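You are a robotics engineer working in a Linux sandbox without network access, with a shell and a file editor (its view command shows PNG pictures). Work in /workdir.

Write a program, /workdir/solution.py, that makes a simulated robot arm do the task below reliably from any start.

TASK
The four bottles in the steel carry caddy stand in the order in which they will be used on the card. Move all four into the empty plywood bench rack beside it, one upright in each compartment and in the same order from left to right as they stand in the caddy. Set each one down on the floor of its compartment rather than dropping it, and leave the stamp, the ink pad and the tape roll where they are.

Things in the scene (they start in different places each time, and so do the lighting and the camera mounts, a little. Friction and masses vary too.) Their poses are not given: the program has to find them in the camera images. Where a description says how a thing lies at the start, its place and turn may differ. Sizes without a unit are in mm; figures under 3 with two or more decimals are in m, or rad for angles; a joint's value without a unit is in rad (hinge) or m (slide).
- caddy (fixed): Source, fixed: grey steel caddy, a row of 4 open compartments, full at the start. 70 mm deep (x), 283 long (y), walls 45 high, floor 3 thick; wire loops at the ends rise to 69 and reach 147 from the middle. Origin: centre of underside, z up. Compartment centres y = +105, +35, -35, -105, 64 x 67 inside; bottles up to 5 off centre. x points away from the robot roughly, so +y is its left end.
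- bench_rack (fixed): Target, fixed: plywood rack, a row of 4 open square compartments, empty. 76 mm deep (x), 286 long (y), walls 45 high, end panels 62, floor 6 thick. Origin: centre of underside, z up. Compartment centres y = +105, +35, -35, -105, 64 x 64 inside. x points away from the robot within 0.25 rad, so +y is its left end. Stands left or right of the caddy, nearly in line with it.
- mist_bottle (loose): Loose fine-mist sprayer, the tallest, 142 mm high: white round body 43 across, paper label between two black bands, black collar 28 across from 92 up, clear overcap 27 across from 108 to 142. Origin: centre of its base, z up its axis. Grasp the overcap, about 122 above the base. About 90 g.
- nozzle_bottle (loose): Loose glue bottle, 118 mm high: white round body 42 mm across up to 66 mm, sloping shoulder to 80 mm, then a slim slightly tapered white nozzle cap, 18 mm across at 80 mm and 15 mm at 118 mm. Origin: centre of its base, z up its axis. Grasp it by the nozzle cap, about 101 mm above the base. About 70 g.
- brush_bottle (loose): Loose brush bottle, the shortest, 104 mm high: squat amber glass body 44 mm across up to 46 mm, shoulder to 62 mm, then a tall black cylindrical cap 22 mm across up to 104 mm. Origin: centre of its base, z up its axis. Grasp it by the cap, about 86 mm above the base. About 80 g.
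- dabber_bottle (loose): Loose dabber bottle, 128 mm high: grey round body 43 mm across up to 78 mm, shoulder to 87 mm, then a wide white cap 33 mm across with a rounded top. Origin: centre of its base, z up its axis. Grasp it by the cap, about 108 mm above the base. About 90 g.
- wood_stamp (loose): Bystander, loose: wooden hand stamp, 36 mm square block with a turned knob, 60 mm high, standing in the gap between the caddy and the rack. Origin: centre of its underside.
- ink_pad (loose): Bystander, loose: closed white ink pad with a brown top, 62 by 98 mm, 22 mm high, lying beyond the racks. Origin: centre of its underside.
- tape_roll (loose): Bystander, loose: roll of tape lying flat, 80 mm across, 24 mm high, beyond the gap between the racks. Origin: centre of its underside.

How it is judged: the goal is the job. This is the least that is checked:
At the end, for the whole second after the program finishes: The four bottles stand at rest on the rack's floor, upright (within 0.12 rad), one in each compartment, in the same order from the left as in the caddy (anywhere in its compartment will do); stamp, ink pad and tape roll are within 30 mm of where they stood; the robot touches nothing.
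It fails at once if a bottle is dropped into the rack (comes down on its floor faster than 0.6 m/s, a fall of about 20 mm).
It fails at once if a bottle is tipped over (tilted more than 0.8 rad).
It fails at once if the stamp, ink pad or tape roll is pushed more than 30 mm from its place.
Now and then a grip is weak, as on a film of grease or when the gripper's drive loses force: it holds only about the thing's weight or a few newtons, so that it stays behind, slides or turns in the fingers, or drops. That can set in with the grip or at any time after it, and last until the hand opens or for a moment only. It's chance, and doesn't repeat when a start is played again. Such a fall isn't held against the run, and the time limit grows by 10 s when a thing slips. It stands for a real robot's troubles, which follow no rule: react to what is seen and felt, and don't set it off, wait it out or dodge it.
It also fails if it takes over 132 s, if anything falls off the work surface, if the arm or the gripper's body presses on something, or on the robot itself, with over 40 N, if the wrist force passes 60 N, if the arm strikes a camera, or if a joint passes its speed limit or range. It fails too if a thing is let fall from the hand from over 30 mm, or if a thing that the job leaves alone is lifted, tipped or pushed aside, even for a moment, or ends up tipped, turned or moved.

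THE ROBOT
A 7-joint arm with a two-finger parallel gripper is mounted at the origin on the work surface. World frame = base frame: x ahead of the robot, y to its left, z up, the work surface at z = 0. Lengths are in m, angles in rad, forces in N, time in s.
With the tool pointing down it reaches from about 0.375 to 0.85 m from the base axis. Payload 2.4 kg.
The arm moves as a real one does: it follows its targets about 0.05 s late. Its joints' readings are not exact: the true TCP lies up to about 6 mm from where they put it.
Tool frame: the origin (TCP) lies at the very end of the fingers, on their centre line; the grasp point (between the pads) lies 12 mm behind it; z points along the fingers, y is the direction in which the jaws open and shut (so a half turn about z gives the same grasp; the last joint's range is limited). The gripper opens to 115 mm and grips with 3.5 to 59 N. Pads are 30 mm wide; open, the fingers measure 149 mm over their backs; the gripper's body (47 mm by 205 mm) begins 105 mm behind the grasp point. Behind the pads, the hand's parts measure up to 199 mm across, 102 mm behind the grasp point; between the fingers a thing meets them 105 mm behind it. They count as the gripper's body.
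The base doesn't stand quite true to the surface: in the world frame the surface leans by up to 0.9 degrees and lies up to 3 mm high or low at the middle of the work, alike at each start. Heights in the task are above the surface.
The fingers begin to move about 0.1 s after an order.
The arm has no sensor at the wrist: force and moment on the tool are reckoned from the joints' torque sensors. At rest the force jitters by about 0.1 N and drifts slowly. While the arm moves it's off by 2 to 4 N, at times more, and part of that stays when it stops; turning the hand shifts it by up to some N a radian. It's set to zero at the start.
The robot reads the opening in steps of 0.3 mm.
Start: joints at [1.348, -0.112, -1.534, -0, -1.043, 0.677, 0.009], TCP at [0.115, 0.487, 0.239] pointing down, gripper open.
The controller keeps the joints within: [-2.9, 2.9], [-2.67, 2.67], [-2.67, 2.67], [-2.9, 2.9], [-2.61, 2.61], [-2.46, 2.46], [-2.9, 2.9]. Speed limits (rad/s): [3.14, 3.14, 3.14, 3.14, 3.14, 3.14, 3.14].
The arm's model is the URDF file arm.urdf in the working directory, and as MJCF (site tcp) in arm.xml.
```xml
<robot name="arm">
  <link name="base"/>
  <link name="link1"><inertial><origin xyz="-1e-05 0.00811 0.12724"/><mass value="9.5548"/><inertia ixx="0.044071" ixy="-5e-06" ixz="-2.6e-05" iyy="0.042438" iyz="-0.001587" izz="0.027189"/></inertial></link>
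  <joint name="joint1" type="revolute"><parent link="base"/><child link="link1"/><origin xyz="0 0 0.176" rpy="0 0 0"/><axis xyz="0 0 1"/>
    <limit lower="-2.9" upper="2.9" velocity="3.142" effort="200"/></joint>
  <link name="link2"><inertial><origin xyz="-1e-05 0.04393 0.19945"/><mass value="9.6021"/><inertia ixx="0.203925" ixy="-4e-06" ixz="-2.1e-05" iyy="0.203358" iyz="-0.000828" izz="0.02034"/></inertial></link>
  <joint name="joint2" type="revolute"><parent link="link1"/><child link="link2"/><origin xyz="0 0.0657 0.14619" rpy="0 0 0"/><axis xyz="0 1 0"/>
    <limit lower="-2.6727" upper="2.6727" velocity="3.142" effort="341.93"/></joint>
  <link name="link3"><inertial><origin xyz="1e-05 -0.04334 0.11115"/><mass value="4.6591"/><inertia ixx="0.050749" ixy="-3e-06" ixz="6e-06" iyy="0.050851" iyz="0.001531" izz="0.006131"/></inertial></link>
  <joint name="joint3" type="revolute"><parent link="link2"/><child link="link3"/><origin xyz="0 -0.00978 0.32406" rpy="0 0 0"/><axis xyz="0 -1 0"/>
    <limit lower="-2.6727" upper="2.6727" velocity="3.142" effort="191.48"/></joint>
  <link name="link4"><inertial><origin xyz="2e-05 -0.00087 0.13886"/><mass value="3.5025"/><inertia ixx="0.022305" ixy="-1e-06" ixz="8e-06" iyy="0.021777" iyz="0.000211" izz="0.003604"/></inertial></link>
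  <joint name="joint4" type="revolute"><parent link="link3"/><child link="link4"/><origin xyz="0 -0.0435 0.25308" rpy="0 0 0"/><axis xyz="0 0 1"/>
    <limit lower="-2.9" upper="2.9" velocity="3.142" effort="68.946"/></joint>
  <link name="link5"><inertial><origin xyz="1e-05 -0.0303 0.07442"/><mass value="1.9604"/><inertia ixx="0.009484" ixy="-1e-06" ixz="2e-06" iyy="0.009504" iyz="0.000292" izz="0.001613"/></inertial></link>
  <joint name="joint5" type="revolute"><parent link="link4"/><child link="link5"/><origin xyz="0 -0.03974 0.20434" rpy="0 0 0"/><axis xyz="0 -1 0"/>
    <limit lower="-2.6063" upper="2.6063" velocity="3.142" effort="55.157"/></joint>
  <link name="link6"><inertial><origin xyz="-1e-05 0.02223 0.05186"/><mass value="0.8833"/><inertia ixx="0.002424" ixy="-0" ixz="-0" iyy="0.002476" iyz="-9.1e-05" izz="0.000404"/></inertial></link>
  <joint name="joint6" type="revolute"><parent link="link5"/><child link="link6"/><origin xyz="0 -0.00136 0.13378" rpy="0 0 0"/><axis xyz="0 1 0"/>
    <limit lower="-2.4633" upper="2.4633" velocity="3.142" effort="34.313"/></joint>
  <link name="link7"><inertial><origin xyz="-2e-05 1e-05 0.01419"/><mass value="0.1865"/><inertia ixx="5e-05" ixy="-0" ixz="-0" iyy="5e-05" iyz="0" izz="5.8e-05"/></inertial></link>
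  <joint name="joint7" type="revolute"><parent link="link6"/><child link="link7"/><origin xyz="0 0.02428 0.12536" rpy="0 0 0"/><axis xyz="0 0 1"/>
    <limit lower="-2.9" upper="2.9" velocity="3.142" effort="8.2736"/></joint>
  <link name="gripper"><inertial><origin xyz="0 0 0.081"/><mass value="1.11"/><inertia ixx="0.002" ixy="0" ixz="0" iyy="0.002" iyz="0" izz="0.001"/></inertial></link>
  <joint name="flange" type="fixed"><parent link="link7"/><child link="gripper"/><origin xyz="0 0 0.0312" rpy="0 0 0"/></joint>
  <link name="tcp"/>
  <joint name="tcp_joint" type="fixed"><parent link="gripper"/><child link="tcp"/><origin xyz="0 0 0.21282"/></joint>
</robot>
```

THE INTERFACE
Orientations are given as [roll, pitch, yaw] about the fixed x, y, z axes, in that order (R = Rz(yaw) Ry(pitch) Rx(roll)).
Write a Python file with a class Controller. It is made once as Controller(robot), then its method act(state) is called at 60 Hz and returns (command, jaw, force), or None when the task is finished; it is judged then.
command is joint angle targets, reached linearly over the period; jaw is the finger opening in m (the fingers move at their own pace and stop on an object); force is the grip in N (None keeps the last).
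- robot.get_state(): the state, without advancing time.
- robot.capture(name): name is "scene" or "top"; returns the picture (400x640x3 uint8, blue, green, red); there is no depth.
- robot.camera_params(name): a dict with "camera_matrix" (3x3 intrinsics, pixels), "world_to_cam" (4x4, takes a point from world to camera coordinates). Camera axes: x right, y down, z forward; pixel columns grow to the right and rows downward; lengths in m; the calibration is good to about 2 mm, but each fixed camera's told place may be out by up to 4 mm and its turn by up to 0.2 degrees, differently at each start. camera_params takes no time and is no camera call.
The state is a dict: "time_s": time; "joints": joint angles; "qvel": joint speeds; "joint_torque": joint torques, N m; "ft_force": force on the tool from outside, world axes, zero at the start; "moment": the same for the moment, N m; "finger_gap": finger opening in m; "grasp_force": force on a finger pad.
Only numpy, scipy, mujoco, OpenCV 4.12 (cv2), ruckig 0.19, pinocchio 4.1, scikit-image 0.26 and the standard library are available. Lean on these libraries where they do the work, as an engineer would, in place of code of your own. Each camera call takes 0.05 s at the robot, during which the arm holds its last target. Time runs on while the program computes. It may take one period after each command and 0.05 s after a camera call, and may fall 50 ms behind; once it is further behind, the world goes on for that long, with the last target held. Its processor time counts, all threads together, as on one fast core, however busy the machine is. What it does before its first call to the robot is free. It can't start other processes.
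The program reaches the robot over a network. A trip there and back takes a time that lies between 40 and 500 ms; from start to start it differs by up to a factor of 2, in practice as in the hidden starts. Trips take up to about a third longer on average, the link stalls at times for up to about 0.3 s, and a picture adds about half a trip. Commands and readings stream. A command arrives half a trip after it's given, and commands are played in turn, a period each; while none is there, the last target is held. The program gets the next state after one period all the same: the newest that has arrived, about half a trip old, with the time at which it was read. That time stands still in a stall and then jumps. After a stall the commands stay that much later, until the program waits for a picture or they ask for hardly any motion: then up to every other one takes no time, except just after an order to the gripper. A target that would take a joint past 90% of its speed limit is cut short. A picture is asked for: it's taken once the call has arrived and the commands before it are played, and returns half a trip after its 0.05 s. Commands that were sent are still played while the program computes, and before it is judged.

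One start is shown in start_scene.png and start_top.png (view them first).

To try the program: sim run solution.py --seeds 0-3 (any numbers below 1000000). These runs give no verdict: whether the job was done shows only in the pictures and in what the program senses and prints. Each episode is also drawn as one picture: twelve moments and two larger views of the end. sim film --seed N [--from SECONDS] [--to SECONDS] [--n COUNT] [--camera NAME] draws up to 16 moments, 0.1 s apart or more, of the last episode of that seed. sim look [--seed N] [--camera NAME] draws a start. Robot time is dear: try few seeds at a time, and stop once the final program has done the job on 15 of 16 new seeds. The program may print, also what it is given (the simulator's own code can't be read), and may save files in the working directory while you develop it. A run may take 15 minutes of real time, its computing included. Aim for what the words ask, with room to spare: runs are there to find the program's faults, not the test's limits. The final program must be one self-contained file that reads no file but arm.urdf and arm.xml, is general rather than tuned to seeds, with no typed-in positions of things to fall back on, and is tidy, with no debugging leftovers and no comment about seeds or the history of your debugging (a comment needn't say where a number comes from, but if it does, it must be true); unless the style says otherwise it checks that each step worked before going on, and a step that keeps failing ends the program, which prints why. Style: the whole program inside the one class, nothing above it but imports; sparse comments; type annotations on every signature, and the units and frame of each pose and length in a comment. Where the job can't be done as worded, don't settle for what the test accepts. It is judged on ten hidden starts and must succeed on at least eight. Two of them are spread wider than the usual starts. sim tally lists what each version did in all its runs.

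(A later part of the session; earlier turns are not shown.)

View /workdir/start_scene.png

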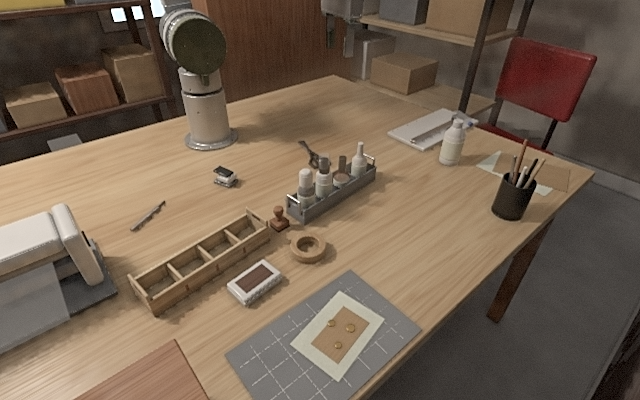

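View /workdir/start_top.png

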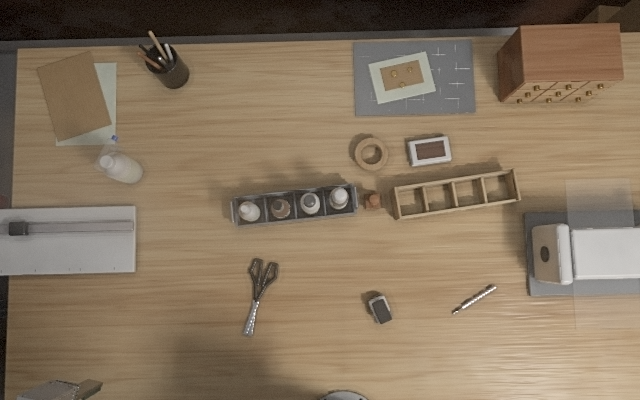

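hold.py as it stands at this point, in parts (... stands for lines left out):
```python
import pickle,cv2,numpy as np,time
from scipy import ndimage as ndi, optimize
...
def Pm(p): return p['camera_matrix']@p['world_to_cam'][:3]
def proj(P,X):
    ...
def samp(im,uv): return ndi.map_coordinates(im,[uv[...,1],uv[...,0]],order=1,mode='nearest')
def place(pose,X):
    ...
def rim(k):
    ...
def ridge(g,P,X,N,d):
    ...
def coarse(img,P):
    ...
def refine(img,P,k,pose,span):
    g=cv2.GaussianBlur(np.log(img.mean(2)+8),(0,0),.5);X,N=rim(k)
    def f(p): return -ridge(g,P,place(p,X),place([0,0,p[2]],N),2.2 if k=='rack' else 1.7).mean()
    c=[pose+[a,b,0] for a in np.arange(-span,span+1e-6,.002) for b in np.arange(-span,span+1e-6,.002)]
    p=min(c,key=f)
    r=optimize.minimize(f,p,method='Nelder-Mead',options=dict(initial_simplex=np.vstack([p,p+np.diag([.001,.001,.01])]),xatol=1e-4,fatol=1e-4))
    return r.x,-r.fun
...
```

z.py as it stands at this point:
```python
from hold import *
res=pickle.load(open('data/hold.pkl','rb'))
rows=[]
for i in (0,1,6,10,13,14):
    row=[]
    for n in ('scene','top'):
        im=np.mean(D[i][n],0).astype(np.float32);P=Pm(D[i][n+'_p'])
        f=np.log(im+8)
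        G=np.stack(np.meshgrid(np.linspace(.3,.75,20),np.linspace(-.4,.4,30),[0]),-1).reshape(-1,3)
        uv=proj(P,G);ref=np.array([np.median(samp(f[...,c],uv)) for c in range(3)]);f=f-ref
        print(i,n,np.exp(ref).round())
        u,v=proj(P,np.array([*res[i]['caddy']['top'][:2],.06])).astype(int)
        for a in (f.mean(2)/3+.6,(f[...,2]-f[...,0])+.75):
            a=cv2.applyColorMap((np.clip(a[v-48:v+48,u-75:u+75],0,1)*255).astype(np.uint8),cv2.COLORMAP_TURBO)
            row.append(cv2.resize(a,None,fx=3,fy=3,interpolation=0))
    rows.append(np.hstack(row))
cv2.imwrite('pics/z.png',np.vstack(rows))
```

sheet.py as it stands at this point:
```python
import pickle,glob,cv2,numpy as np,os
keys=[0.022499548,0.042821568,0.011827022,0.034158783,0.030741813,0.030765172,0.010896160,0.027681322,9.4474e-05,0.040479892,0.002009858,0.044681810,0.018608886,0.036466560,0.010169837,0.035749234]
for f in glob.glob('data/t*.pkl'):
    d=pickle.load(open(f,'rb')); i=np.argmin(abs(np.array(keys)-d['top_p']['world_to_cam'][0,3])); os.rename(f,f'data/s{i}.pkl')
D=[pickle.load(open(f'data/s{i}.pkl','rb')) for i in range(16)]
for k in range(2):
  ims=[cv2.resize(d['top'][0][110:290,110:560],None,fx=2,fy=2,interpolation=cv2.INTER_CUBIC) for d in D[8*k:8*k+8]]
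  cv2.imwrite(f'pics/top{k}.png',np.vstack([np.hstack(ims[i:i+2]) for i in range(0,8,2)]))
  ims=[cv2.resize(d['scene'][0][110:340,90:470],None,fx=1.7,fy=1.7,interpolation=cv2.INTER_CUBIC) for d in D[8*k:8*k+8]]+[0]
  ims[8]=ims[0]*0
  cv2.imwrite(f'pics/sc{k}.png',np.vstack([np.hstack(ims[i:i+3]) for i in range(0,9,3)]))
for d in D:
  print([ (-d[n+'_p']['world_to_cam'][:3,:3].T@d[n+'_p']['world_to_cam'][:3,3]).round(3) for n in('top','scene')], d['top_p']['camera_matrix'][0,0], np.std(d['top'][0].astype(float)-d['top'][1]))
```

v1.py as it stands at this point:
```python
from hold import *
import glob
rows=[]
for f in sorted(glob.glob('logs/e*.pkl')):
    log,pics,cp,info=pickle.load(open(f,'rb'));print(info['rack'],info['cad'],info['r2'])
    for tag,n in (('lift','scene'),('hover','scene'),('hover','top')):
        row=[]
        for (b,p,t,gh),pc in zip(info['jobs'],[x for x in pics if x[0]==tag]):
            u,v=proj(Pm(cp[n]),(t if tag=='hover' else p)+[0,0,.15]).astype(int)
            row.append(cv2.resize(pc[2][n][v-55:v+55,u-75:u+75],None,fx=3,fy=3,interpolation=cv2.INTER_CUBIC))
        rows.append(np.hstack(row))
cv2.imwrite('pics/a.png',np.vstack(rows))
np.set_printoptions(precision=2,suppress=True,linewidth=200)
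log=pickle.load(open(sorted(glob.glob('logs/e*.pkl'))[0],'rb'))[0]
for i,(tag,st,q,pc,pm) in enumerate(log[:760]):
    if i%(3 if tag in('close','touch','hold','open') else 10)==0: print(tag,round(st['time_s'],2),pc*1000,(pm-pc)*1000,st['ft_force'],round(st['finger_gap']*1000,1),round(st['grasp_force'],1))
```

```bash
cd /workdir; cat > solution.py <<'E'
from __future__ import annotations

import itertools
from typing import Any, Callable, Generator, Iterator, NamedTuple

import cv2
import mujoco
import numpy as np
from scipy import interpolate, ndimage, optimize
from scipy.spatial.transform import Rotation


class Controller:
    """Moves four bottles from the caddy into the rack, keeping their order.

    Lengths are in m, angles in rad and forces in N unless noted. Frames:
      arm:    the base frame, as the joint readings give it.
      table:  the base frame as the top camera sees it, the surface at z = 0;
              table = arm + self.bias.
      holder: origin at the centre of the caddy's or rack's underside, y along the row.
      tool:   origin at the fingertips, z along the fingers, y across the jaws.
    A holder's pose is (x, y, yaw) in the table frame.
    """

    class Failure(Exception):
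        """The job cannot go on."""

    class Pose(NamedTuple):
        pos: np.ndarray  # TCP, m, table frame
        rot: np.ndarray  # tool to table

    class Stance(NamedTuple):
        base: np.ndarray  # centre of a bottle's base, m; table frame, or tool frame for a grip
        axis: np.ndarray  # unit vector from base to cap, same frame

    class Kind(NamedTuple):
        grasp: float  # grasp point above the base, m
        cap: float  # width at the grasp point, m
        profile: tuple  # bands of (z0, radius0, z1, radius1, shade), mm from the base centre

    class View(NamedTuple):
        matrix: np.ndarray  # 3x4, table frame (m) to pixels
        eye: np.ndarray  # camera centre, m, table frame
        luma: np.ndarray  # log brightness, 0 on the wood
        warmth: np.ndarray  # red less blue, 1 on the wood
        cues: np.ndarray  # edge direction (2 channels), lightness, greyness

    WHITE, GREY, BLACK, AMBER = 1, 2, 3, 4
    KINDS = {
        "mist": Kind(0.122, 0.027, (
            (0, 21.5, 10, 21.5, WHITE), (10, 21.5, 17, 21.5, BLACK), (17, 21.5, 84, 21.5, WHITE),
            (84, 21.5, 92, 14, WHITE), (92, 14, 108, 14, BLACK), (108, 13, 116, 13, GREY),
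            (116, 8.5, 132, 8.5, GREY))),
        "nozzle": Kind(0.101, 0.016, (
            (0, 21, 66, 21, WHITE), (66, 21, 74, 16.5, WHITE), (74, 16.5, 80, 9, WHITE),
            (80, 9, 118, 7.5, WHITE))),
        "brush": Kind(0.086, 0.022, (
            (0, 22, 8, 22, AMBER), (8, 22, 39, 22, GREY), (39, 22, 46, 22, AMBER),
            (46, 22, 55, 18, AMBER), (55, 18, 62, 11, AMBER), (62, 11, 104, 11, BLACK))),
        "dabber": Kind(0.108, 0.033, (
            (0, 21.5, 12, 21.5, GREY), (12, 21.5, 60, 21.5, WHITE), (60, 21.5, 78, 21.5, GREY),
            (78, 21.5, 87, 16.5, GREY), (87, 16.5, 121, 16.5, WHITE), (121, 16.5, 128, 11, WHITE))),
    }

    # Holder frame, m.
    SLOTS = (0.105, 0.035, -0.035, -0.105)
    CROSS_WALLS = (0.14, 0.07, 0.0, -0.07, -0.14)
    RIM = 0.045
    FLOOR = {"caddy": 0.003, "rack": 0.006}
    END_HEIGHT = {"caddy": 0.069, "rack": 0.062}

    # Heights in the table frame, m.
    TRAVEL_HEIGHT = 0.19  # empty fingertips, over the bottles
    CARRY_HEIGHT = 0.095  # a held bottle's base, over the holders' ends and the stamp
    OVER_BOTTLES = 0.175  # a held bottle's base, over other bottles

    PAD_DEPTH = 0.012  # grasp point behind the TCP, m
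    GRIP_FORCE = 20.0
    TOUCH_FORCE = 5.0
    PERIOD = 1 / 60  # s
    ATTEMPTS = 4
    UP = np.array([0.0, 0.0, 1.0])

    def __init__(self, robot: Any) -> None:
        cv2.setNumThreads(1)
        self.robot = robot
        self.model = mujoco.MjModel.from_xml_path("arm.xml")
        self.data = mujoco.MjData(self.model)
        self.state = robot.get_state()
        self.home = np.array(self.state["joints"])
        self.command = self.home.copy()
        self.jaw = 0.07  # finger opening, m
        self.bias = np.zeros(3)  # m, table less arm
        self.bias_doubt = 0.004  # m
        self.cameras = {name: dict(robot.camera_params(name)) for name in ("top", "scene")}
        self.first_top: Controller.View | None = None
        self.holders: dict[str, np.ndarray] = {}
        self.slot: dict[str, int] = {}  # each bottle's place in the row, from the left
        self.bottles: dict[str, Controller.Stance] = {}  # those not in the hand, table frame
        self.grip: Controller.Stance | None = None  # the held bottle, tool frame
        self.steps = self._job()

    def act(self, state: dict) -> tuple[np.ndarray, float, float] | None:
        self.state = state
        try:
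            next(self.steps)
        except StopIteration:
            return None
        except self.Failure as failure:
            self._say(f"stopped: {failure}")
            return None
        return self.command, self.jaw, self.GRIP_FORCE

    def _say(self, text: str) -> None:
        print(f"[{self.state['time_s']:5.1f} s] {text}")

    # The job

    def _job(self) -> Iterator[None]:
        self._map_bench()
        # The far end of the rack is filled first, so that no bottle is carried over another.
        order = sorted(self.slot, key=self.slot.get,
                       reverse=bool(self.holders["rack"][1] < self.holders["caddy"][1]))
        tries = dict.fromkeys(order, 0)
        while not all(map(self._is_racked, order)):
            while name := next((n for n in order if self._can_move(n)), None):
                tries[name] += 1
                if tries[name] > self.ATTEMPTS:
                    raise self.Failure(f"the {name} bottle failed {self.ATTEMPTS} times")
                if not (yield from self._transfer(name)):
                    break
            else:
                if not all(map(self._is_racked, order)):
                    raise self.Failure("the remaining bottles block each other's compartments")
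            yield from self._park()
            self._survey()
        self._say("done: all four bottles stand in the rack in order")

    def _can_move(self, name: str) -> bool:
        target = self._floor("rack", self.slot[name])
        return not self._is_racked(name) and all(
            np.linalg.norm((s.base + 0.03 * s.axis - target)[:2]) > 0.04
            for other, s in self.bottles.items() if other != name)

    def _is_racked(self, name: str) -> bool:
        base, axis = self.bottles[name]
        return axis[2] > 0.995 and np.linalg.norm(base - self._floor("rack", self.slot[name])) < 0.02

    def _transfer(self, name: str) -> Generator[None, None, bool]:
        start = self.bottles.pop(name)
        target = self._floor("rack", self.slot[name])
        standing = start.axis[2] > 0.995
        grasp = self._plan_grasp(name, start, target)
        if not (yield from self._pick(name, start, grasp)):
            return False

        height = self._carry_height(start.base, target) if standing else self.OVER_BOTTLES
        yield from self._move(self._raised(grasp, height - start.base[2]), speed=0.15)
        taken = self.grip
        if not (yield from self._inspect(name)):
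            return False
        slipped = (np.linalg.norm(self.grip.base - taken.base) > 0.012
                   or self.state["grasp_force"] < 0.5 * self.GRIP_FORCE)
        if slipped and standing:
            self._say(f"{name}: weak grip, putting it back to grip afresh")
            yield from self._set_down(name, start.base, height)
            return False

        rot = self._plan_release(name, self.grip, target, self.command)
        if rot is None:
            raise self.Failure(f"no way to stand the {name} bottle in the rack as it is held")
        yield from self._move(self._holding(self.grip, target, rot, height), speed=0.45)
        if not ((yield from self._inspect(name)) and (yield from self._set_down(name, target, height))):
            return False

        stance, quality = self._find_standing(name, self._look(), target)
        if quality < 0.4:
            self._say(f"{name}: not seen standing in its compartment")
            return False
        self.bottles[name] = stance
        self._say(f"{name}: set down {1000 * np.linalg.norm(stance.base - target):.0f} mm off centre")
        return True

    def _pick(self, name: str, start: Stance, grasp: Pose) -> Generator[None, None, bool]:
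        cap = self.KINDS[name].cap
        standing = start.axis[2] > 0.995
        self.jaw = self._opening(name, standing)
        yield from self._move(self._at_height(grasp, self.TRAVEL_HEIGHT), speed=0.6, arc=True)
        yield from self._move(self._raised(grasp, 0.012 if standing else 0.05), speed=0.2)
        short = yield from self._lower(grasp, slow_zone=0.0 if standing else 0.012)
        if short is not None:
            if short > 0.01:
                self._say(f"{name}: the fingers met something on the way down")
                return False
            yield from self._move(self._raised(grasp, short + 0.002), speed=0.05)

        for _ in range(2):
            yield from self._close()
            gap, force = self.state["finger_gap"], self.state["grasp_force"]
            if abs(gap - cap) < 0.005 and force > 0.5 * self.GRIP_FORCE:
                pos, rot = self._tool(self.state["joints"])
                # The jaws centre the bottle between them and square it to the pads.
                base, axis = (rot.T @ v * [1, 0, 1] for v in (start.base - pos, start.axis))
                self.grip = self.Stance(base, self._unit(axis))
                return True
            self._say(f"{name}: poor grip, {1000 * gap:.0f} mm and {force:.0f} N")
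            yield from self._open(self._opening(name, standing))
        return False

    def _set_down(self, name: str, floor: np.ndarray, height: float) -> Generator[None, None, bool]:
        """Stands the held bottle on `floor` (m, table frame); `height` (m) is the hover height."""
        for _ in range(self.ATTEMPTS):
            rot = self._upright(self.grip, self._tool(self.command).rot[:, 1])
            yield from self._move(self._holding(self.grip, floor, rot, self._held().base[2]), speed=0.1)
            yield from self._move(self._holding(self.grip, floor, rot, self.RIM + 0.012), speed=0.15)
            overrun = 0.012  # m past the expected floor; a weak grip yields and no touch is felt
            short = yield from self._lower(self._holding(self.grip, floor, rot, floor[2] - overrun),
                                           slow_zone=overrun + 0.007, stop=lambda: not self._holds(name))
            if not self._holds(name):
                self._say(f"{name}: slipped out on the way down")
                return False
            if short is None or short < overrun + 0.008:
                yield from self._open(self._opening(name, abs(rot[2, 2]) > 0.95))
                self.grip = None
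                yield from self._rise()
                return True
            self._say(f"{name}: touched {1000 * (short - overrun):.0f} mm early, looking again")
            yield from self._move(self._holding(self.grip, floor, rot, height), speed=0.15)
            if not (yield from self._inspect(name)):
                return False
        raise self.Failure(f"the {name} bottle keeps catching on the way down")

    def _park(self) -> Iterator[None]:
        self.grip = None
        self.jaw = max(self.jaw, self.state["finger_gap"])
        yield from self._rise()
        here, home = self._tool(self.command), self._tool(self.home)
        if here.rot[2, 2] > -0.95:
            yield from self._move(self._at_height(here, home.pos[2]), speed=0.3)
            yield from self._move(self.Pose(self._tool(self.command).pos, self._upright(
                self.Stance(np.zeros(3), -self.UP), here.rot[:, 1])), speed=0.3)
        yield from self._move(self._at_height(self._tool(self.command), home.pos[2]), speed=0.3)
        yield from self._follow(np.linspace(self.command, self.home, 4), 1.0)
        yield from self._settle()

    def _holds(self, name: str) -> bool:
        return self.state["finger_gap"] > self.KINDS[name].cap - 0.006

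    def _held(self) -> Stance:
        pos, rot = self._tool(self.state["joints"])
        return self.Stance(pos + rot @ self.grip.base, rot @ self.grip.axis)

    def _opening(self, name: str, roomy: bool) -> float:
        """Finger opening (m) for passing over the cap."""
        return self.KINDS[name].cap + (0.036 if roomy else 0.02)

    def _carry_height(self, start: np.ndarray, end: np.ndarray) -> float:
        """Height (m) of the base for a carry between two points (m, table frame)."""
        way = np.linspace(start[:2], end[:2], 30)
        blocked = any(np.linalg.norm(way - s.base[:2], axis=1).min() < 0.047 or s.axis[2] < 0.995
                      for s in self.bottles.values())
        return self.OVER_BOTTLES if blocked else self.CARRY_HEIGHT

    # Choosing tool poses

    def _plan_grasp(self, name: str, stance: Stance, target: np.ndarray) -> Pose:
        """A grasp on the cap from which the bottle can be stood on `target` (m, table frame)."""
        standing = stance.axis[2] > 0.995
        tilt = np.arccos(stance.axis[2])
        if standing:
            yaw = self.holders["caddy"][2]
            options = [(self._heading(yaw + turn), 0.0, 0.0, 0.001 * turn)
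                       for turn in np.arange(4) * np.pi / 4]
        else:
            # The tool leans `slant` off the bottle's axis, sharing the tilt between pick and place.
            across = self._unit(np.cross(stance.axis, self.UP))
            options = [(across, slant, lift, 0.004 * max(slant, tilt - slant) + 0.3 * lift)
                       for slant in np.arange(0, 1.1, 0.175) if -0.1 < tilt - slant < 1.0
                       for lift in (0.0, 0.004, 0.008)]
        obstacles = self._obstacles()
        ranked = []
        for across, slant, lift, cost in options:
            ahead = -Rotation.from_rotvec(across * slant).apply(stance.axis)
            pos = (stance.base + self.KINDS[name].grasp * stance.axis + self.PAD_DEPTH * ahead
                   + lift * self.UP)
            poses = [self.Pose(pos, self._frame(side * across, ahead)) for side in (1, -1)]
            room = self._clearance(poses[0], self._opening(name, standing), obstacles)
            if room > 0:
                ranked += [(cost - min(room, 0.006) + 1e-4 * self._turn_to(p.rot), p) for p in poses]
        for _, pose in sorted(ranked, key=lambda option: option[0]):
            above = self._at_height(pose, self.TRAVEL_HEIGHT)
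            joints = self._reach(self.command, [above, pose, above], arc=True)
            grip = self.Stance(pose.rot.T @ (stance.base - pose.pos), pose.rot.T @ stance.axis)
            if joints is not None and self._plan_release(name, grip, target, joints) is not None:
                return pose
        raise self.Failure(f"no room to grip the {name} bottle where it lies, tilted {tilt:.1f} rad")

    def _plan_release(self, name: str, grip: Stance, target: np.ndarray,
                      joints: np.ndarray) -> np.ndarray | None:
        """Tool orientation that stands a bottle held as `grip` on `target` (m, table frame)."""
        now = self._tool(joints).rot
        obstacles = self._obstacles()
        rots = [self._upright(grip, self._heading(self.holders["rack"][2] + k * np.pi / 2))
                for k in range(4)]
        # Jaws that open across the row have the most room.
        for k in sorted(range(4), key=lambda k: 4 * (k % 2) - np.trace(rots[k] @ now.T)):
            poses = [self._holding(grip, target, rots[k], z) for z in (self.OVER_BOTTLES, target[2])]
            opening = self._opening(name, abs(rots[k][2, 2]) > 0.95)
            if self._clearance(poses[1], opening, obstacles) > 0.002 and self._reach(joints, poses) is not None:
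                return rots[k]
        return None

    def _obstacles(self) -> np.ndarray:
        """Points (m, table frame) on the tops and sides of what the hand must keep clear of."""
        parts = [self._body(name, stance).reshape(-1, 3) for name, stance in self.bottles.items()]
        for holder in self.holders:
            for wall in self._walls(holder, ends=self.END_HEIGHT[holder]):
                parts += [np.linspace(wall[2], wall[3], 40), np.linspace(wall[1] + wall[2], wall[0] + wall[3], 40) / 2]
        gap = (self.holders["caddy"] + self.holders["rack"]) / 2
        parts.append(self._place(gap, self._grid((0.03, 0.02, 0.0), 0.005) + 0.06 * self.UP))
        # Whatever showed strong edges on the open table at the start is a low bystander.
        rows, cols = np.nonzero(np.linalg.norm(self.first_top.cues[..., :2], axis=2) > 0.8)
        low = self._cast(self.first_top, np.c_[cols, rows], 0.022)
        for pose in self.holders.values():
            local = self._place(np.array([0, 0, -pose[2]]), low - [pose[0], pose[1], 0])
            low = low[(abs(local[:, 0]) > 0.055) | (abs(local[:, 1]) > 0.165)]
        return np.vstack(parts + [low])

    def _hand(self, gap: float) -> list[tuple[np.ndarray, np.ndarray]]:
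        """Fingers, body and wrist as boxes: (centre, half sizes) in m, tool frame."""
        finger = np.array([0.015, 0.0085, 0.057])
        return [(np.array([0, gap / 2 + 0.0085, -0.057]), finger),
                (np.array([0, -gap / 2 - 0.0085, -0.057]), finger),
                (np.array([0, 0, -0.164]), np.array([0.024, 0.103, 0.05])),
                (np.array([0, 0, -0.3]), np.array([0.06, 0.06, 0.09]))]

    def _clearance(self, pose: Pose, gap: float, obstacles: np.ndarray) -> float:
        """Least room (m) round the hand as it comes straight down to `pose`."""
        near = obstacles[np.linalg.norm(obstacles - pose.pos, axis=1) < 0.35]
        local = np.vstack([(near - pose.pos - z * self.UP) @ pose.rot for z in (0, 0.02, 0.04)])
        room = min((abs(local - centre) - half).max(axis=1).min(initial=1.0) for centre, half in self._hand(gap))
        lowest = min(pose.pos[2] + pose.rot[2] @ centre - abs(pose.rot[2]) @ half
                     for centre, half in self._hand(gap))
        return min(room, lowest)

    def _upright(self, grip: Stance, across: np.ndarray) -> np.ndarray:
        """Tool orientation that holds the bottle upright, jaws along `across` (table frame)."""
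        return (self._frame(self._unit(across * [1, 1, 0]), self.UP)
                @ self._frame(np.array([0.0, 1.0, 0.0]), grip.axis).T)

    def _holding(self, grip: Stance, spot: np.ndarray, rot: np.ndarray, height: float) -> Pose:
        """Tool pose with the bottle's base over `spot` at `height` (m, table frame)."""
        return self.Pose(np.r_[spot[:2], height] - rot @ grip.base, rot)

    def _raised(self, pose: Pose, rise: float) -> Pose:
        return self.Pose(pose.pos + rise * self.UP, pose.rot)

    def _at_height(self, pose: Pose, height: float) -> Pose:
        return self._raised(pose, height - pose.pos[2])

    def _turn_to(self, rot: np.ndarray) -> float:
        return Rotation.from_matrix(rot @ self._tool(self.command).rot.T).magnitude()

    # Motion

    def _tool(self, joints: np.ndarray) -> Pose:
        self.data.qpos[:] = joints
        mujoco.mj_kinematics(self.model, self.data)
        return self.Pose(self.data.site_xpos[0] + self.bias, self.data.site_xmat[0].reshape(3, 3).copy())

    def _path(self, joints: np.ndarray, goal: Pose, arc: bool = False) -> np.ndarray | None:
        """Joint waypoints along a straight line, or an arc round the base; None if out of reach."""
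        start = self._tool(joints)
        turn = Rotation.from_matrix(goal.rot @ start.rot.T).as_rotvec()
        count = 4 + int(max(np.linalg.norm(goal.pos - start.pos) / 0.02, np.linalg.norm(turn) / 0.08))
        points = np.linspace(start.pos, goal.pos, count)
        if arc:
            ends = np.log([complex(*start.pos[:2]), complex(*goal.pos[:2])])
            swept = np.exp(np.linspace(*ends, count))
            points[:, 0], points[:, 1] = swept.real, swept.imag
        rots = Rotation.from_rotvec(np.outer(np.linspace(0, 1, count), turn)).as_matrix() @ start.rot
        pull = min(0.08, 4 * np.linalg.norm(points[1] - points[0]) + np.linalg.norm(turn) / count)
        path, jacobian = [joints], np.zeros((6, 7))
        for point, rot in zip(points[1:], rots[1:]):
            q = path[-1].copy()
            for iteration in range(4):
                now = self._tool(q)
                mujoco.mj_comPos(self.model, self.data)
                mujoco.mj_jacSite(self.model, self.data, jacobian[:3], jacobian[3:], 0)
                error = np.r_[point - now.pos, cv2.Rodrigues(rot @ now.rot.T)[0].ravel()]
                inverse = jacobian.T @ np.linalg.inv(jacobian @ jacobian.T + 1e-5 * np.eye(6))
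                # The spare degree of freedom drifts toward the starting posture.
                drift = pull * (self.home - q) * [0, 1, 1, 1, 1, 1, 0] * (iteration == 0)
                q += inverse @ (error - jacobian @ drift) + drift
            wrist_radius = np.linalg.norm(self.data.body("link6").xpos[:2])
            if (np.linalg.norm(error) > 1e-3 or wrist_radius < 0.3 or abs(q - path[-1]).max() > 0.35
                    or (abs(q) > self.model.jnt_range[:, 1] - 0.1).any()):
                return None
            path.append(q)
        return np.array(path)

    def _reach(self, joints: np.ndarray, poses: list[Pose], arc: bool = False) -> np.ndarray | None:
        """Joint angles after passing through `poses`; None if one is out of reach."""
        for pose in poses:
            path = self._path(joints, pose, arc)
            if path is None:
                return None
            joints = path[-1]
        return joints

    def _path_to(self, goal: Pose, arc: bool = False) -> np.ndarray:
        path = self._path(self.command, goal, arc)
        if path is None:
            raise self.Failure(f"the arm cannot reach {goal.pos.round(3)}")
        return path

    def _follow(self, path: np.ndarray, duration: float) -> Iterator[None]:
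        """Minimum-jerk run along joint waypoints in `duration` (s), or longer if the joints need it."""
        steepest = abs(np.diff(path, axis=0)).max() * (len(path) - 1)
        duration = max(duration, 1.875 * steepest / 1.6)
        t = np.linspace(0, 1, int(duration / self.PERIOD) + 2)[1:]
        spline = interpolate.CubicSpline(np.linspace(0, 1, len(path)), path)
        for self.command in spline(t ** 3 * (10 - 15 * t + 6 * t * t)):
            yield

    def _move(self, goal: Pose, speed: float, arc: bool = False) -> Iterator[None]:
        """Moves to `goal` with the TCP no faster than `speed` (m/s)."""
        distance = np.linalg.norm(goal.pos - self._tool(self.command).pos)
        duration = max(1.875 * distance / speed, np.sqrt(5.8 * distance / 1.5), 1.5 * self._turn_to(goal.rot))
        yield from self._follow(self._path_to(goal, arc), duration)

    def _rise(self) -> Iterator[None]:
        here = self._tool(self.command)
        yield from self._move(self._at_height(here, max(here.pos[2], self.TRAVEL_HEIGHT)), speed=0.25)

    def _lower(self, goal: Pose, slow_zone: float,
               stop: Callable[[], bool] = bool) -> Generator[None, None, float | None]:
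        """Feels its way down to `goal`, creeping over the last `slow_zone` (m).

        Returns how far (m) above `goal` it was halted, or None if nothing halted it.
        """
        yield from self._settle()
        readings = []
        for _ in range(8):
            readings.append(self.state["ft_force"][2])
            yield
        limit = np.mean(readings) + self.TOUCH_FORCE
        path = self._path_to(goal)
        left = self._tool(self.command).pos[2] - goal.pos[2]
        spline = interpolate.CubicSpline(np.linspace(0, max(left, 1e-6), len(path)), path[::-1])
        speed, dwell = 0.0, 0
        while dwell < 12 and not stop():
            if self.state["ft_force"][2] > limit:
                # A real touch still presses once the arm is at rest.
                yield from self._settle()
                if self.state["ft_force"][2] > limit - 1.0:
                    return self._tool(self.state["joints"]).pos[2] - goal.pos[2]
                speed = 0.0
            wanted = 0.012 if left < slow_zone else 0.03
            speed += np.clip(wanted - speed, -0.002, 0.002)
            # Never run far ahead of the readings: the link may have stalled.
            lead = self._tool(self.state["joints"]).pos[2] - goal.pos[2] - left
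            if lead < 0.002 + 0.17 * wanted:
                left = max(0.0, left - speed * self.PERIOD)
            dwell += left == 0
            self.command = spline(left)
            yield
        return left if stop() else None

    def _wait(self, done: Callable[[], bool], hold: float, timeout: float) -> Generator[None, None, bool]:
        """Waits until `done` has been true for `hold` (s) of the robot's time, at most `timeout` (s)."""
        yield
        start = since = self.state["time_s"]
        while self.state["time_s"] - start < timeout:
            if not done():
                since = self.state["time_s"]
            elif self.state["time_s"] - since >= hold:
                return True
            yield
        return False

    def _settle(self) -> Iterator[None]:
        yield from self._wait(lambda: abs(self.state["joints"] - self.command).max() < 0.012
                              and abs(self.state["qvel"]).max() < 0.02, hold=0.12, timeout=1.2)

    def _close(self) -> Iterator[None]:
        self.jaw = 0.0
        yield from self._wait(lambda: self.state["grasp_force"] > 0.5 * self.GRIP_FORCE
                              or self.state["finger_gap"] < 0.003, hold=0.2, timeout=1.8)

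    def _open(self, gap: float) -> Iterator[None]:
        self.jaw = gap
        if not (yield from self._wait(lambda: self.state["finger_gap"] > gap - 0.004, hold=0.03, timeout=2.5)):
            raise self.Failure("the fingers do not open")

    # Finding the holders

    def _map_bench(self) -> None:
        """Finds both holders and the bottles' order, and brings the two cameras into agreement."""
        top, scene = (self._view(name, self._picture(name, 2)) for name in ("top", "scene"))
        self.first_top = top
        caddy, rack = self._spot_holders(top)
        caddy, caddy_fit = self._fit_caddy(top, caddy)
        rack, rack_fit = self._fit_rack(top, rack, 0.004)
        rack_in_scene, scene_fit = self._fit_rack(scene, rack, 0.02)
        if caddy_fit < 0.2 or rack_fit < 0.4 or scene_fit < 0.2:
            raise self.Failure("the caddy and the rack were not both found in the pictures")
        self.holders = {"caddy": caddy, "rack": rack}

        rim = self._rack_rim()[0][::12]
        points, pixels = self._place(rack, rim), self._project(scene, self._place(rack_in_scene, rim))
        scene = self._align_scene(scene, points, pixels)
        names, floors = list(self.KINDS), [self._floor("caddy", k) for k in range(4)]
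        fits = [[[self._find_standing(name, [view], floor) for view in (top, scene)]
                 for floor in floors] for name in names]
        quality = np.array([[by_top[1] + by_scene[1] for by_top, by_scene in row] for row in fits])
        slots = optimize.linear_sum_assignment(quality, maximize=True)[1]
        self.slot = dict(zip(names, map(int, slots)))
        for row, k in zip(fits, slots):
            by_top, by_scene = (stance.base + 0.08 * self.UP for stance, _ in row[k])
            points, pixels = np.vstack([points, by_top]), np.vstack([pixels, self._project(scene, by_scene)])
        scene = self._align_scene(scene, points, pixels)
        for name, k in self.slot.items():
            self.bottles[name], fit = self._find_standing(name, [top, scene], floors[k])
            if fit < 0.3:
                raise self.Failure(f"the {name} bottle was not found in the caddy")
        self._say("from the left: " + ", ".join(sorted(names, key=self.slot.get)))

    def _spot_holders(self, top: View) -> list[np.ndarray]:
        """Rough poses of the caddy (a dark grey bar) and the rack (a ladder of light ridges)."""
        cell, half = 0.003, 60  # m, cells
        xs, ys = np.arange(0.28, 0.85, cell), np.arange(-0.6, 0.6, cell)  # m, table frame
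        plane = np.stack(np.meshgrid(xs, ys, [self.RIM], indexing="ij"), -1)[:, :, 0]
        pixels = self._project(top, plane)
        luma, warmth = (self._sample(image, pixels) for image in (top.luma, top.warmth))
        grey = np.clip((0.7 - warmth) / 0.3, 0, 1)
        dark_grey = grey * np.clip(-luma / 0.5, 0, 1)
        ridges = [cv2.GaussianBlur(np.tanh(np.maximum(np.minimum(
            luma - np.roll(luma, 2, axis), luma - np.roll(luma, -2, axis)), 0) / 0.1), (0, 0), 0.8)
            * (1 - grey) for axis in (0, 1)]
        offsets = self._grid((half * cell, half * cell, 0), cell)
        best = [(-np.inf, np.zeros(3))] * 2
        for yaw in np.arange(-0.48, 0.49, 0.04):
            x, y, _ = abs(self._place(np.array([0, 0, -yaw]), offsets)).T
            inside = (x < 0.038) & (y < 0.143)
            shapes = ((dark_grey, inside), (grey, (x < 0.058) & (y < 0.165) & ~inside),
                      (ridges[0], inside & (abs(x - 0.035) < 0.002)),
                      (ridges[1], inside & (abs((y + 0.035) % 0.07 - 0.035) < 0.002)))
            bar, halo, rails, rungs = (
                cv2.filter2D(image, -1, (mask / mask.sum()).reshape(2 * half + 1, -1),
                             borderType=cv2.BORDER_CONSTANT) for image, mask in shapes)
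            for k, score in enumerate((bar - 0.5 * halo, rails * rungs)):
                i, j = np.unravel_index(score.argmax(), score.shape)
                if score[i, j] > best[k][0]:
                    best[k] = (score[i, j], np.array([xs[i], ys[j], yaw]))
        return [pose for _, pose in best]

    def _rack_rim(self) -> tuple[np.ndarray, np.ndarray]:
        """Points along the middle of the rack's wall tops (m, holder frame) and their directions."""
        rails = [(x, y, self.RIM, 0, 1, 0) for x in (-0.035, 0.035) for y in np.linspace(-0.132, 0.132, 45)]
        rungs = [(x, y, self.END_HEIGHT["rack"] if abs(y) > 0.1 else self.RIM, 1, 0, 0)
                 for y in self.CROSS_WALLS for x in np.linspace(-0.027, 0.027, 14)]
        return tuple(np.hsplit(np.array(rails + rungs), 2))

    def _fit_rack(self, view: View, guess: np.ndarray, span: float) -> tuple[np.ndarray, float]:
        """Rack pose within `span` (m) of `guess` that lays its wall tops on light ridges."""
        luma = cv2.GaussianBlur(view.luma, (0, 0), 0.5)
        points, directions = self._rack_rim()

        def score(pose: np.ndarray) -> float:
            left, middle, right = self._straddle(view, luma, pose, points, directions)
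            a, b = middle - left, middle - right
            return np.tanh((0.25 * (a + b) + 0.5 * np.minimum(a, b)) / 0.2).mean()

        return self._climb(score, guess + self._grid((span, span, 0), 0.002))

    def _fit_caddy(self, view: View, guess: np.ndarray) -> tuple[np.ndarray, float]:
        """Caddy pose near `guess` that lays its outline on the step from steel to wood."""
        corners = self._corners(np.array([0.035, 0.1415, self.RIM / 2])) + self.RIM / 2 * self.UP
        hull = cv2.convexHull(np.float32(self._project(view, self._place(guess, corners))), returnPoints=False)
        sides = [(corners[a], corners[b]) for a, b in zip(hull[:, 0], np.roll(hull[:, 0], -1))
                 if corners[a, 2] == corners[b, 2]]
        points = np.vstack([np.linspace(a, b, 22)[2:-2] for a, b in sides])
        directions = np.repeat([self._unit(b - a) for a, b in sides], 18, axis=0)

        def score(pose: np.ndarray) -> float:
            outer, _, inner = self._straddle(view, view.warmth, pose, points, directions)
            return (outer - inner).mean()

        return self._climb(score, guess + self._grid((0.012, 0.012, 0.004), 0.004) * [1, 1, 8])

    def _straddle(self, view: View, image: np.ndarray, pose: np.ndarray, points: np.ndarray,
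                  directions: np.ndarray) -> list[np.ndarray]:
        """Image values beside, on and beside lines through `points` (m, holder frame)."""
        pixels = self._project(view, self._place(pose, points))
        along = self._project(view, self._place(pose, points + 0.001 * directions)) - pixels
        normal = along[:, ::-1] * [1, -1] / np.linalg.norm(along, axis=1, keepdims=True)
        return [self._sample(image, pixels + offset * normal) for offset in (2.2, 0, -2.2)]

    @staticmethod
    def _climb(score: Callable[[np.ndarray], float], starts: np.ndarray) -> tuple[np.ndarray, float]:
        start = max(starts, key=score)
        simplex = np.vstack([start, start + np.diag([0.001, 0.001, 0.01])])
        result = optimize.minimize(lambda pose: -score(pose), start, method="Nelder-Mead",
                                   options={"initial_simplex": simplex, "xatol": 1e-4, "fatol": 1e-4})
        return result.x, -result.fun

    def _align_scene(self, scene: View, points: np.ndarray, pixels: np.ndarray) -> View:
        """Nudges the scene camera so that it sees `points` (m, table frame) at `pixels`."""
        camera = self.cameras["scene"]

        def nudged(change: np.ndarray) -> np.ndarray:
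            motion = np.eye(4)
            motion[:3, :3] = Rotation.from_rotvec(change[:3]).as_matrix()
            motion[:3, 3] = change[3:] + points.mean(0) - motion[:3, :3] @ points.mean(0)
            return camera["world_to_cam"] @ motion

        def residuals(change: np.ndarray) -> np.ndarray:
            view = scene._replace(matrix=camera["camera_matrix"] @ nudged(change)[:3])
            return np.r_[(self._project(view, points) - pixels).ravel() / 0.5, change / 0.008]

        camera["world_to_cam"] = nudged(optimize.least_squares(residuals, np.zeros(6), loss="soft_l1").x)
        matrix, eye = self._optics("scene")
        return scene._replace(matrix=matrix, eye=eye)

    # Finding the bottles

    def _find_standing(self, name: str, views: list[View], floor: np.ndarray) -> tuple[Stance, float]:
        """Best upright fit in the compartment round `floor` (m, table frame), and its quality."""
        stance = self.Stance(floor, self.UP)
        views, share = self._unhidden(name, stance, views)
        shifts = self._grid((0.012, 0.012, 0), 0.0005)
        scores = self._match(name, stance, views, shifts)
        return self.Stance(floor + shifts[scores.argmax()], self.UP), scores.max() / share

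    def _inspect(self, name: str) -> Generator[None, None, bool]:
        """Looks how the bottle sits in the fingers and updates the grip; False if it is gone."""
        yield from self._settle()
        if self._holds(name):
            self._fit_grip(name, self._look())
            yield from self._settle()
        if not self._holds(name):
            self._say(f"{name}: slipped out of the fingers")
        return self._holds(name)

    def _fit_grip(self, name: str, views: list[View]) -> None:
        pos, rot = self._tool(self.state["joints"])
        base, axis = expected = self._held()
        pivot, across = pos - self.PAD_DEPTH * rot[:, 2], rot[:, 1]
        views, share = self._unhidden(name, expected, views)
        # Along the pads and along its axis the bottle may slide; across the jaws only the bias shows.
        local = self._grid((0.012, 0.01, 0.024), 0.001) - [0, 0, 0.01]
        cost = (0.02 * (local[:, 1] / self.bias_doubt) ** 2
                + 0.03 * np.log1p((local[:, [0, 2]] / 0.002) ** 2).sum(axis=1))
        shifts = local @ self._frame(across, axis).T
        fits = []
        for angle in np.sinh(np.linspace(-2.5, 2.5, 19)) / 10:
            turn = Rotation.from_rotvec(angle * across)
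            turned = self.Stance(pivot + turn.apply(base - pivot), turn.apply(axis))
            scores = self._match(name, turned, views, shifts) - cost - 0.03 * np.log1p((angle / 0.03) ** 2)
            fits.append((scores.max(), turned, shifts[scores.argmax()]))
        score, turned, shift = max(fits, key=lambda fit: fit[0])
        if score / share < 0.2:
            self._say(f"{name}: hard to see in the hand, going on by touch")
            return
        error = (shift @ across) * across
        self.grip = self.Stance(rot.T @ (turned.base + shift - error - pos), rot.T @ turned.axis)
        self.bias = self.bias + error
        self.bias_doubt = max(0.002, 0.8 * self.bias_doubt)

    def _survey(self) -> None:
        """Finds all four bottles afresh, with the arm parked."""
        views = self._look(2)
        self.bottles = {}
        names = list(self.KINDS)
        floors = [self._floor(holder, k) for holder in self.holders for k in range(4)]
        fits = [[self._find_standing(name, views, floor) for floor in floors] for name in names]
        quality = np.array([[fit[1] for fit in row] for row in fits])
        for i, k in zip(*optimize.linear_sum_assignment(quality, maximize=True)):
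            if quality[i, k] > 0.5:
                self.bottles[names[i]] = fits[i][k][0]
        for name in [name for name in names if name not in self.bottles]:
            base, axis = self.bottles[name] = self._find_fallen(name, views)
            self._say(f"{name}: found at {base.round(3)}, tilted {np.arccos(axis[2]):.2f} rad")

    def _find_fallen(self, name: str, views: list[View]) -> Stance:
        """Searches every attitude wherever the top picture has changed since the start."""
        top, before = views[0], self.first_top
        changed = np.float32((abs(top.luma - before.luma) > 0.25) | (abs(top.warmth - before.warmth) > 0.3))
        for other, stance in self.bottles.items():
            self._fill(changed, self._project(top, self._body(other, stance).reshape(-1, 3)))
        density = cv2.GaussianBlur(changed * (top.luma > -0.7), (0, 0), 7)
        blurred = [view._replace(cues=cv2.GaussianBlur(view.cues * self._free(view, None, self.bottles)[..., None],
                                                       (0, 0), 1.2)) for view in views]
        middle = self.KINDS[name].profile[-1][2] / 2000  # m above the base
        axes = [np.r_[np.sin(tilt) * self._heading(yaw)[:2], np.cos(tilt)]
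                for tilt in (0.0, 0.3, 0.55, 0.9, 1.25, np.pi / 2, 1.9, 2.3)
                for yaw in np.linspace(0, 2 * np.pi, 1 + int(24 * np.sin(tilt)), endpoint=False)]
        shifts = self._grid((0.051, 0.051, 0.036), 0.003)
        found = []
        for _ in range(3):
            row, col = np.unravel_index(density.argmax(), density.shape)
            cv2.circle(density, (int(col), int(row)), 22, 0.0, -1)
            spot = self._cast(top, np.array([[col, row]]), 0.05)[0]
            rough = []
            for axis in axes:
                lowest = middle * abs(axis[2]) + 0.021 * np.linalg.norm(axis[:2])
                stance = self.Stance(np.r_[spot[:2], lowest + 0.03] - middle * axis, axis)
                scores = self._match(name, stance, blurred, shifts)
                rough.append((scores.max(), self.Stance(stance.base + shifts[scores.argmax()], axis)))
            rough.sort(key=lambda fit: -fit[0])
            found += [self._polish(name, stance, views) for _, stance in rough[:4]]
            if max(quality for _, quality in found) > 0.55:
                break
        stance, quality = max(found, key=lambda fit: fit[1])
        if quality < 0.35:
            raise self.Failure(f"the {name} bottle is nowhere to be seen")
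        return self.Stance(stance.base, self.UP) if stance.axis[2] > 0.99 else stance

    def _polish(self, name: str, stance: Stance, views: list[View]) -> tuple[Stance, float]:
        """Refines a rough stance in position and attitude; also returns the fit's quality."""
        views, share = self._unhidden(name, stance, views)
        middle = self.KINDS[name].profile[-1][2] / 2000  # m above the base
        shifts = self._grid((0.007, 0.007, 0.007), 0.001)
        score = 0.0
        for step in (0.12, 0.12, 0.06, 0.03):
            frame = self._frame(self._unit(np.cross(stance.axis, [0.6, 0.7, 0.4])), stance.axis)
            centre, fits = stance.base + middle * stance.axis, []
            for lean in self._grid((step, step, 0), step):
                axis = self._unit(frame @ (lean + self.UP))
                scores = self._match(name, self.Stance(centre - middle * axis, axis), views, shifts)
                fits.append((scores.max(), self.Stance(centre - middle * axis + shifts[scores.argmax()], axis)))
            score, stance = max(fits, key=lambda fit: fit[0])
        return stance, score / share

    def _match(self, name: str, stance: Stance, views: list[View], shifts: np.ndarray) -> np.ndarray:
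        """How well the bottle fits the pictures when moved by each of `shifts` (m, table frame)."""
        centre, zoom = stance.base + 0.06 * stance.axis, 4
        total = np.zeros(len(shifts))
        for view in views:
            template, corner = self._template(name, stance, view)
            moved = self._project(view, centre + shifts) - self._project(view, centre)
            low = np.floor([moved[:, 0].min(), moved[:, 1].min()]) - 2
            size = np.ceil([moved[:, 0].max(), moved[:, 1].max()]) + 2 - low + template.shape[1::-1]
            scores = cv2.matchTemplate(self._crop(view.cues, corner + low, size), template, cv2.TM_CCORR)
            scores = cv2.resize(scores, None, fx=zoom, fy=zoom, interpolation=cv2.INTER_CUBIC)
            cols, rows = ((moved - low + 0.5) * zoom).astype(int).T
            total += scores[rows, cols]
        return total

    def _template(self, name: str, stance: Stance, view: View) -> tuple[np.ndarray, np.ndarray]:
        """Draws the cues that the bottle should give; also returns the drawing's corner (pixels)."""
        bands = self._project(view, self._body(name, stance))
        corner = np.floor(bands.min(axis=(0, 1))) - 3
        width, height = (np.ceil(bands.max(axis=(0, 1))) + 4 - corner).astype(int)
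        layers = list(zip(bands, self.KINDS[name].profile))
        if (view.eye - stance.base) @ stance.axis < 0.06:
            layers.reverse()
        fine = np.zeros((3 * height, 3 * width, 4), np.uint8)
        for outline, band in layers:
            self._fill(fine, 3 * (outline - corner) + 1, tuple(255 * int(band[4] == k) for k in (1, 2, 3, 4)))
        shades = np.float32(cv2.resize(fine, (width, height), interpolation=cv2.INTER_AREA)) / 255
        soft = cv2.GaussianBlur(np.dstack([shades, shades.sum(axis=2)]), (0, 0), 0.5)
        gx, gy = cv2.Sobel(soft, -1, 1, 0), cv2.Sobel(soft, -1, 0, 1)
        edges = np.dstack([(gx * gx - gy * gy).sum(axis=2), (2 * gx * gy).sum(axis=2)])
        areas = shades.sum(axis=(0, 1))
        light = np.array([1, 0, -1, 0]) / np.sqrt(areas + 10)
        return np.float32(np.dstack([edges / np.linalg.norm(edges, axis=2).sum(),
                                     0.3 * shades @ light / (abs(light) @ areas + 1e-6),
                                     0.15 * shades @ [1, 1, 0, 0] / areas.sum()])), corner

    def _unhidden(self, name: str, stance: Stance, views: list[View]) -> tuple[list[View], float]:
        """The views that show the bottle, with all that hides it blanked, and their summed visible share."""
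        others = {other: s for other, s in self.bottles.items() if other != name}
        kept, total = [], 0.0
        for view in views:
            free = self._free(view, stance.base + 0.04 * stance.axis, others)
            template, corner = self._template(name, stance, view)
            weights = np.linalg.norm(template[..., :2], axis=2)
            share = (self._crop(free, corner, weights.shape[::-1]) * weights).sum()
            if share > 0.2:
                kept.append(view._replace(cues=cv2.bitwise_and(view.cues, view.cues, mask=free)))
                total += share
        return kept, max(total, 0.4)

    def _free(self, view: View, point: np.ndarray | None, bottles: dict[str, Stance]) -> np.ndarray:
        """Mask of the pixels where nothing known stands before `point` (m, table frame).

        Without a point, only the arm and `bottles` are masked, wherever they are.
        """
        pos, rot = self._tool(self.state["joints"])
        joints = self.data.xpos[2:].copy()
        shapes = [pos + (centre + self._corners(half + 0.003)) @ rot.T
                  for centre, half in self._hand(self.state["finger_gap"])]
        ball = 0.07 * np.array([self._unit(v) for v in self._grid((1, 1, 1), 1) if v.any()])
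        shapes += [np.vstack([a + ball, b + ball]) for a, b in zip(joints[:-2], joints[1:-1])]
        for name, stance in bottles.items():
            if point is None or (stance.base - point)[:2] @ (view.eye - point)[:2] > 0:
                shapes.append(self._body(name, stance).reshape(-1, 3))
        if point is not None:
            for wall in itertools.chain(*(self._walls(holder, ends=self.RIM) for holder in self.holders)):
                normal = (wall[1] - wall[0])[[1, 0, 2]] * [1, -1, 0]
                if (normal @ (view.eye - wall[0])) * (normal @ (point - wall[0])) < 0:
                    shapes.append(wall)
        free = np.ones(view.luma.shape, np.uint8)
        for shape in shapes:
            self._fill(free, self._project(view, shape))
        return free

    # Pictures

    def _picture(self, camera: str, count: int) -> np.ndarray:
        return np.mean([self.robot.capture(camera) for _ in range(count)], axis=0, dtype=np.float32)

    def _look(self, count: int = 1) -> list[View]:
        return [self._view(camera, self._picture(camera, count)) for camera in ("top", "scene")]

    def _optics(self, camera: str) -> tuple[np.ndarray, np.ndarray]:
        """Projection matrix and centre (m, table frame) of a camera."""
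        params = self.cameras[camera]
        return params["camera_matrix"] @ params["world_to_cam"][:3], np.linalg.inv(params["world_to_cam"])[:3, 3]

    def _view(self, camera: str, picture: np.ndarray) -> View:
        luma = np.log(cv2.cvtColor(picture, cv2.COLOR_BGR2GRAY) + 8)
        view = self.View(*self._optics(camera), luma, picture[..., 2] - picture[..., 0], np.empty(0))
        # The warmer half of the surface within reach is bare wood, the reference for the lighting.
        surface = self._project(view, self._grid((0.22, 0.4, 0), 0.02) + [0.55, 0, 0])
        lumas, warmths = self._sample(luma, surface), self._sample(view.warmth, surface)
        wood = warmths >= np.median(warmths)
        luma, warmth = luma - np.median(lumas[wood]), view.warmth / np.median(warmths[wood])
        soft = cv2.GaussianBlur(luma, (0, 0), 0.6)
        gx, gy = cv2.Sobel(soft, -1, 1, 0, scale=1 / 8), cv2.Sobel(soft, -1, 0, 1, scale=1 / 8)
        energy = gx * gx + gy * gy + 0.04 ** 2
        cues = cv2.merge([(gx * gx - gy * gy) / energy, 2 * gx * gy / energy,
                          np.tanh((luma + 0.6) / 0.3), np.clip((0.72 - warmth) / 0.24, -1, 1)])
        return view._replace(luma=luma, warmth=warmth, cues=cues)

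    @staticmethod
    def _project(view: View, points: np.ndarray) -> np.ndarray:
        """Pixels of `points` (m, table frame)."""
        image = points @ view.matrix[:, :3].T + view.matrix[:, 3]
        return image[..., :2] / image[..., 2:]

    @staticmethod
    def _cast(view: View, pixels: np.ndarray, height: float) -> np.ndarray:
        """Points (m, table frame) at `height` (m) that are seen at `pixels`."""
        rays = np.c_[pixels, np.ones(len(pixels))] @ np.linalg.inv(view.matrix[:, :3]).T
        return view.eye + rays * (height - view.eye[2]) / rays[:, 2:]

    @staticmethod
    def _sample(image: np.ndarray, pixels: np.ndarray) -> np.ndarray:
        return ndimage.map_coordinates(image, [pixels[..., 1], pixels[..., 0]], order=1, mode="nearest")

    @staticmethod
    def _crop(image: np.ndarray, corner: np.ndarray, size: np.ndarray | tuple) -> np.ndarray:
        return cv2.warpAffine(image, np.c_[np.eye(2), -corner], tuple(map(int, size)), flags=cv2.INTER_NEAREST)

    @staticmethod
    def _fill(image: np.ndarray, pixels: np.ndarray, value: tuple = (0,)) -> None:
        cv2.fillConvexPoly(image, cv2.convexHull(np.int32(np.round(16 * pixels))), value, shift=4)

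    # Geometry

    def _body(self, name: str, stance: Stance) -> np.ndarray:
        """For each band of the bottle, points round its two rims (m, table frame)."""
        frame = self._frame(self._unit(np.cross(stance.axis, [0.6, 0.7, 0.4])), stance.axis)
        angles = np.linspace(0, 2 * np.pi, 20, endpoint=False)
        ring = np.c_[np.cos(angles), np.sin(angles)] @ frame[:, :2].T
        rims = np.array(self.KINDS[name].profile)[:, :4].reshape(-1, 2, 1, 2) / 1000
        return (stance.base + rims[..., :1] * stance.axis + rims[..., 1:] * ring).reshape(len(rims), -1, 3)

    def _walls(self, holder: str, ends: float) -> np.ndarray:
        """Corners (m, table frame) of each wall, bottom pair first; the end walls are `ends` (m) high."""
        lines = [(x, -0.14, x, 0.14, self.RIM) for x in (-0.034, 0.034)]
        lines += [(-0.035, y, 0.035, y, ends if abs(y) > 0.1 else self.RIM) for y in self.CROSS_WALLS]
        return self._place(self.holders[holder], np.array(
            [[(x0, y0, 0), (x1, y1, 0), (x1, y1, z), (x0, y0, z)] for x0, y0, x1, y1, z in lines]))

    def _floor(self, holder: str, slot: int) -> np.ndarray:
        """Centre of a compartment's floor (m, table frame)."""
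        return self._place(self.holders[holder], np.array([0, self.SLOTS[slot], self.FLOOR[holder]]))

    @staticmethod
    def _place(pose: np.ndarray, points: np.ndarray) -> np.ndarray:
        """Takes `points` (m) from the frame of a holder at `pose` to the table frame."""
        cos, sin = np.cos(pose[2]), np.sin(pose[2])
        return points @ np.array([[cos, sin, 0], [-sin, cos, 0], [0, 0, 1]]) + [pose[0], pose[1], 0]

    @staticmethod
    def _grid(half: tuple, step: float) -> np.ndarray:
        """Points `step` apart that fill a box of the given half sizes."""
        ticks = [step * np.arange(-round(h / step), round(h / step) + 1) for h in half]
        return np.stack(np.meshgrid(*ticks, indexing="ij"), -1).reshape(-1, 3)

    @staticmethod
    def _corners(half: np.ndarray) -> np.ndarray:
        return np.array(list(itertools.product((-1, 1), repeat=3))) * half

    @staticmethod
    def _frame(y_axis: np.ndarray, z_axis: np.ndarray) -> np.ndarray:
        x_axis = np.cross(y_axis, z_axis)
        x_axis /= np.linalg.norm(x_axis)
        return np.c_[x_axis, np.cross(z_axis, x_axis), z_axis]

    @staticmethod
    def _heading(yaw: float) -> np.ndarray:
        return np.array([np.cos(yaw), np.sin(yaw), 0.0])

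    @staticmethod
    def _unit(vector: np.ndarray) -> np.ndarray:
        return vector / np.linalg.norm(vector)
E
cat > off.py <<'E'
import pickle,glob,time,cv2,numpy as np,sys
from solution import Controller as C
np.set_printoptions(precision=3,suppress=True,linewidth=200)
Q0=np.array([1.348, -0.112, -1.534, -0, -1.043, 0.677, 0.009])
class Fake:
    def __init__(s,cp): s.cp=cp;s.k=0
    def get_state(s): return dict(joints=Q0,finger_gap=.115,time_s=0.)
    def camera_params(s,n): return s.cp[n]
    def capture(s,n): s.k+=1; v=s.im[n]; return v[s.k%len(v)] if isinstance(v,list) else v
if __name__=='__main__':
  res=pickle.load(open('data/hold.pkl','rb'))
  for i in range(16):
    d=pickle.load(open(f'data/s{i}.pkl','rb'));r=Fake({n:d[n+'_p'] for n in('top','scene')});r.im=d
    c=C(r);t=time.time();c._map_bench();t=time.time()-t
    v=c._look(2)
    print(i,round(t,2),c.holders['rack']-res[i]['rack']['top'],c.holders['caddy']-res[i]['caddy']['top'])
    for n,k in c.slot.items():
        f=c._floor('caddy',k);a=[c._find_standing(n,w,f) for w in(v,v[:1],v[1:])]
        print('    ',n.ljust(6),*[(((x[0].base-f)[:2]*1000).round(1).tolist(),round(float(x[1]),2)) for x in a])
  for f in sorted(glob.glob('logs/e*.pkl')):
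    log,pics,cp,info=pickle.load(open(f,'rb'));r=Fake(cp);r.im=pics[0][2];c=C(r);c._map_bench()
    it=iter(pics[1:])
    for b,p,t,gh in info['jobs']:
        s=c.bottles.pop(b)
        for _ in range(5):
            tag,st,r.im=next(it);c.state=st
            if tag=='grasp':
                pos,rot=c._tool(st['joints']);c.grip=C.Stance(rot.T@(s.base-pos)*[1,0,1],-c.UP)
            if tag in('lift','hover'):
                t0=time.time();c._fit_grip(b,c._look());print(b,tag,c.grip.base*1000,c.grip.axis,c.bias*1000,round(time.time()-t0,2), 'held-t',(c._held().base-t)*1000)
        c.bottles[b]=C.Stance(t,c.UP)
    tag,c.state,r.im=next(it);t0=time.time();c._survey();print(time.time()-t0);v=c._look()
    for n,k in c.slot.items():
        f=c._floor('rack',k);a=[c._find_standing(n,w,f) for w in(v,v[:1],v[1:])]
        print('    ',n.ljust(6),*[(((x[0].base-f)[:2]*1000).round(1).tolist(),round(float(x[1]),2)) for x in a])
E
OMP_NUM_THREADS=1 OPENBLAS_NUM_THREADS=1 python off.py
```

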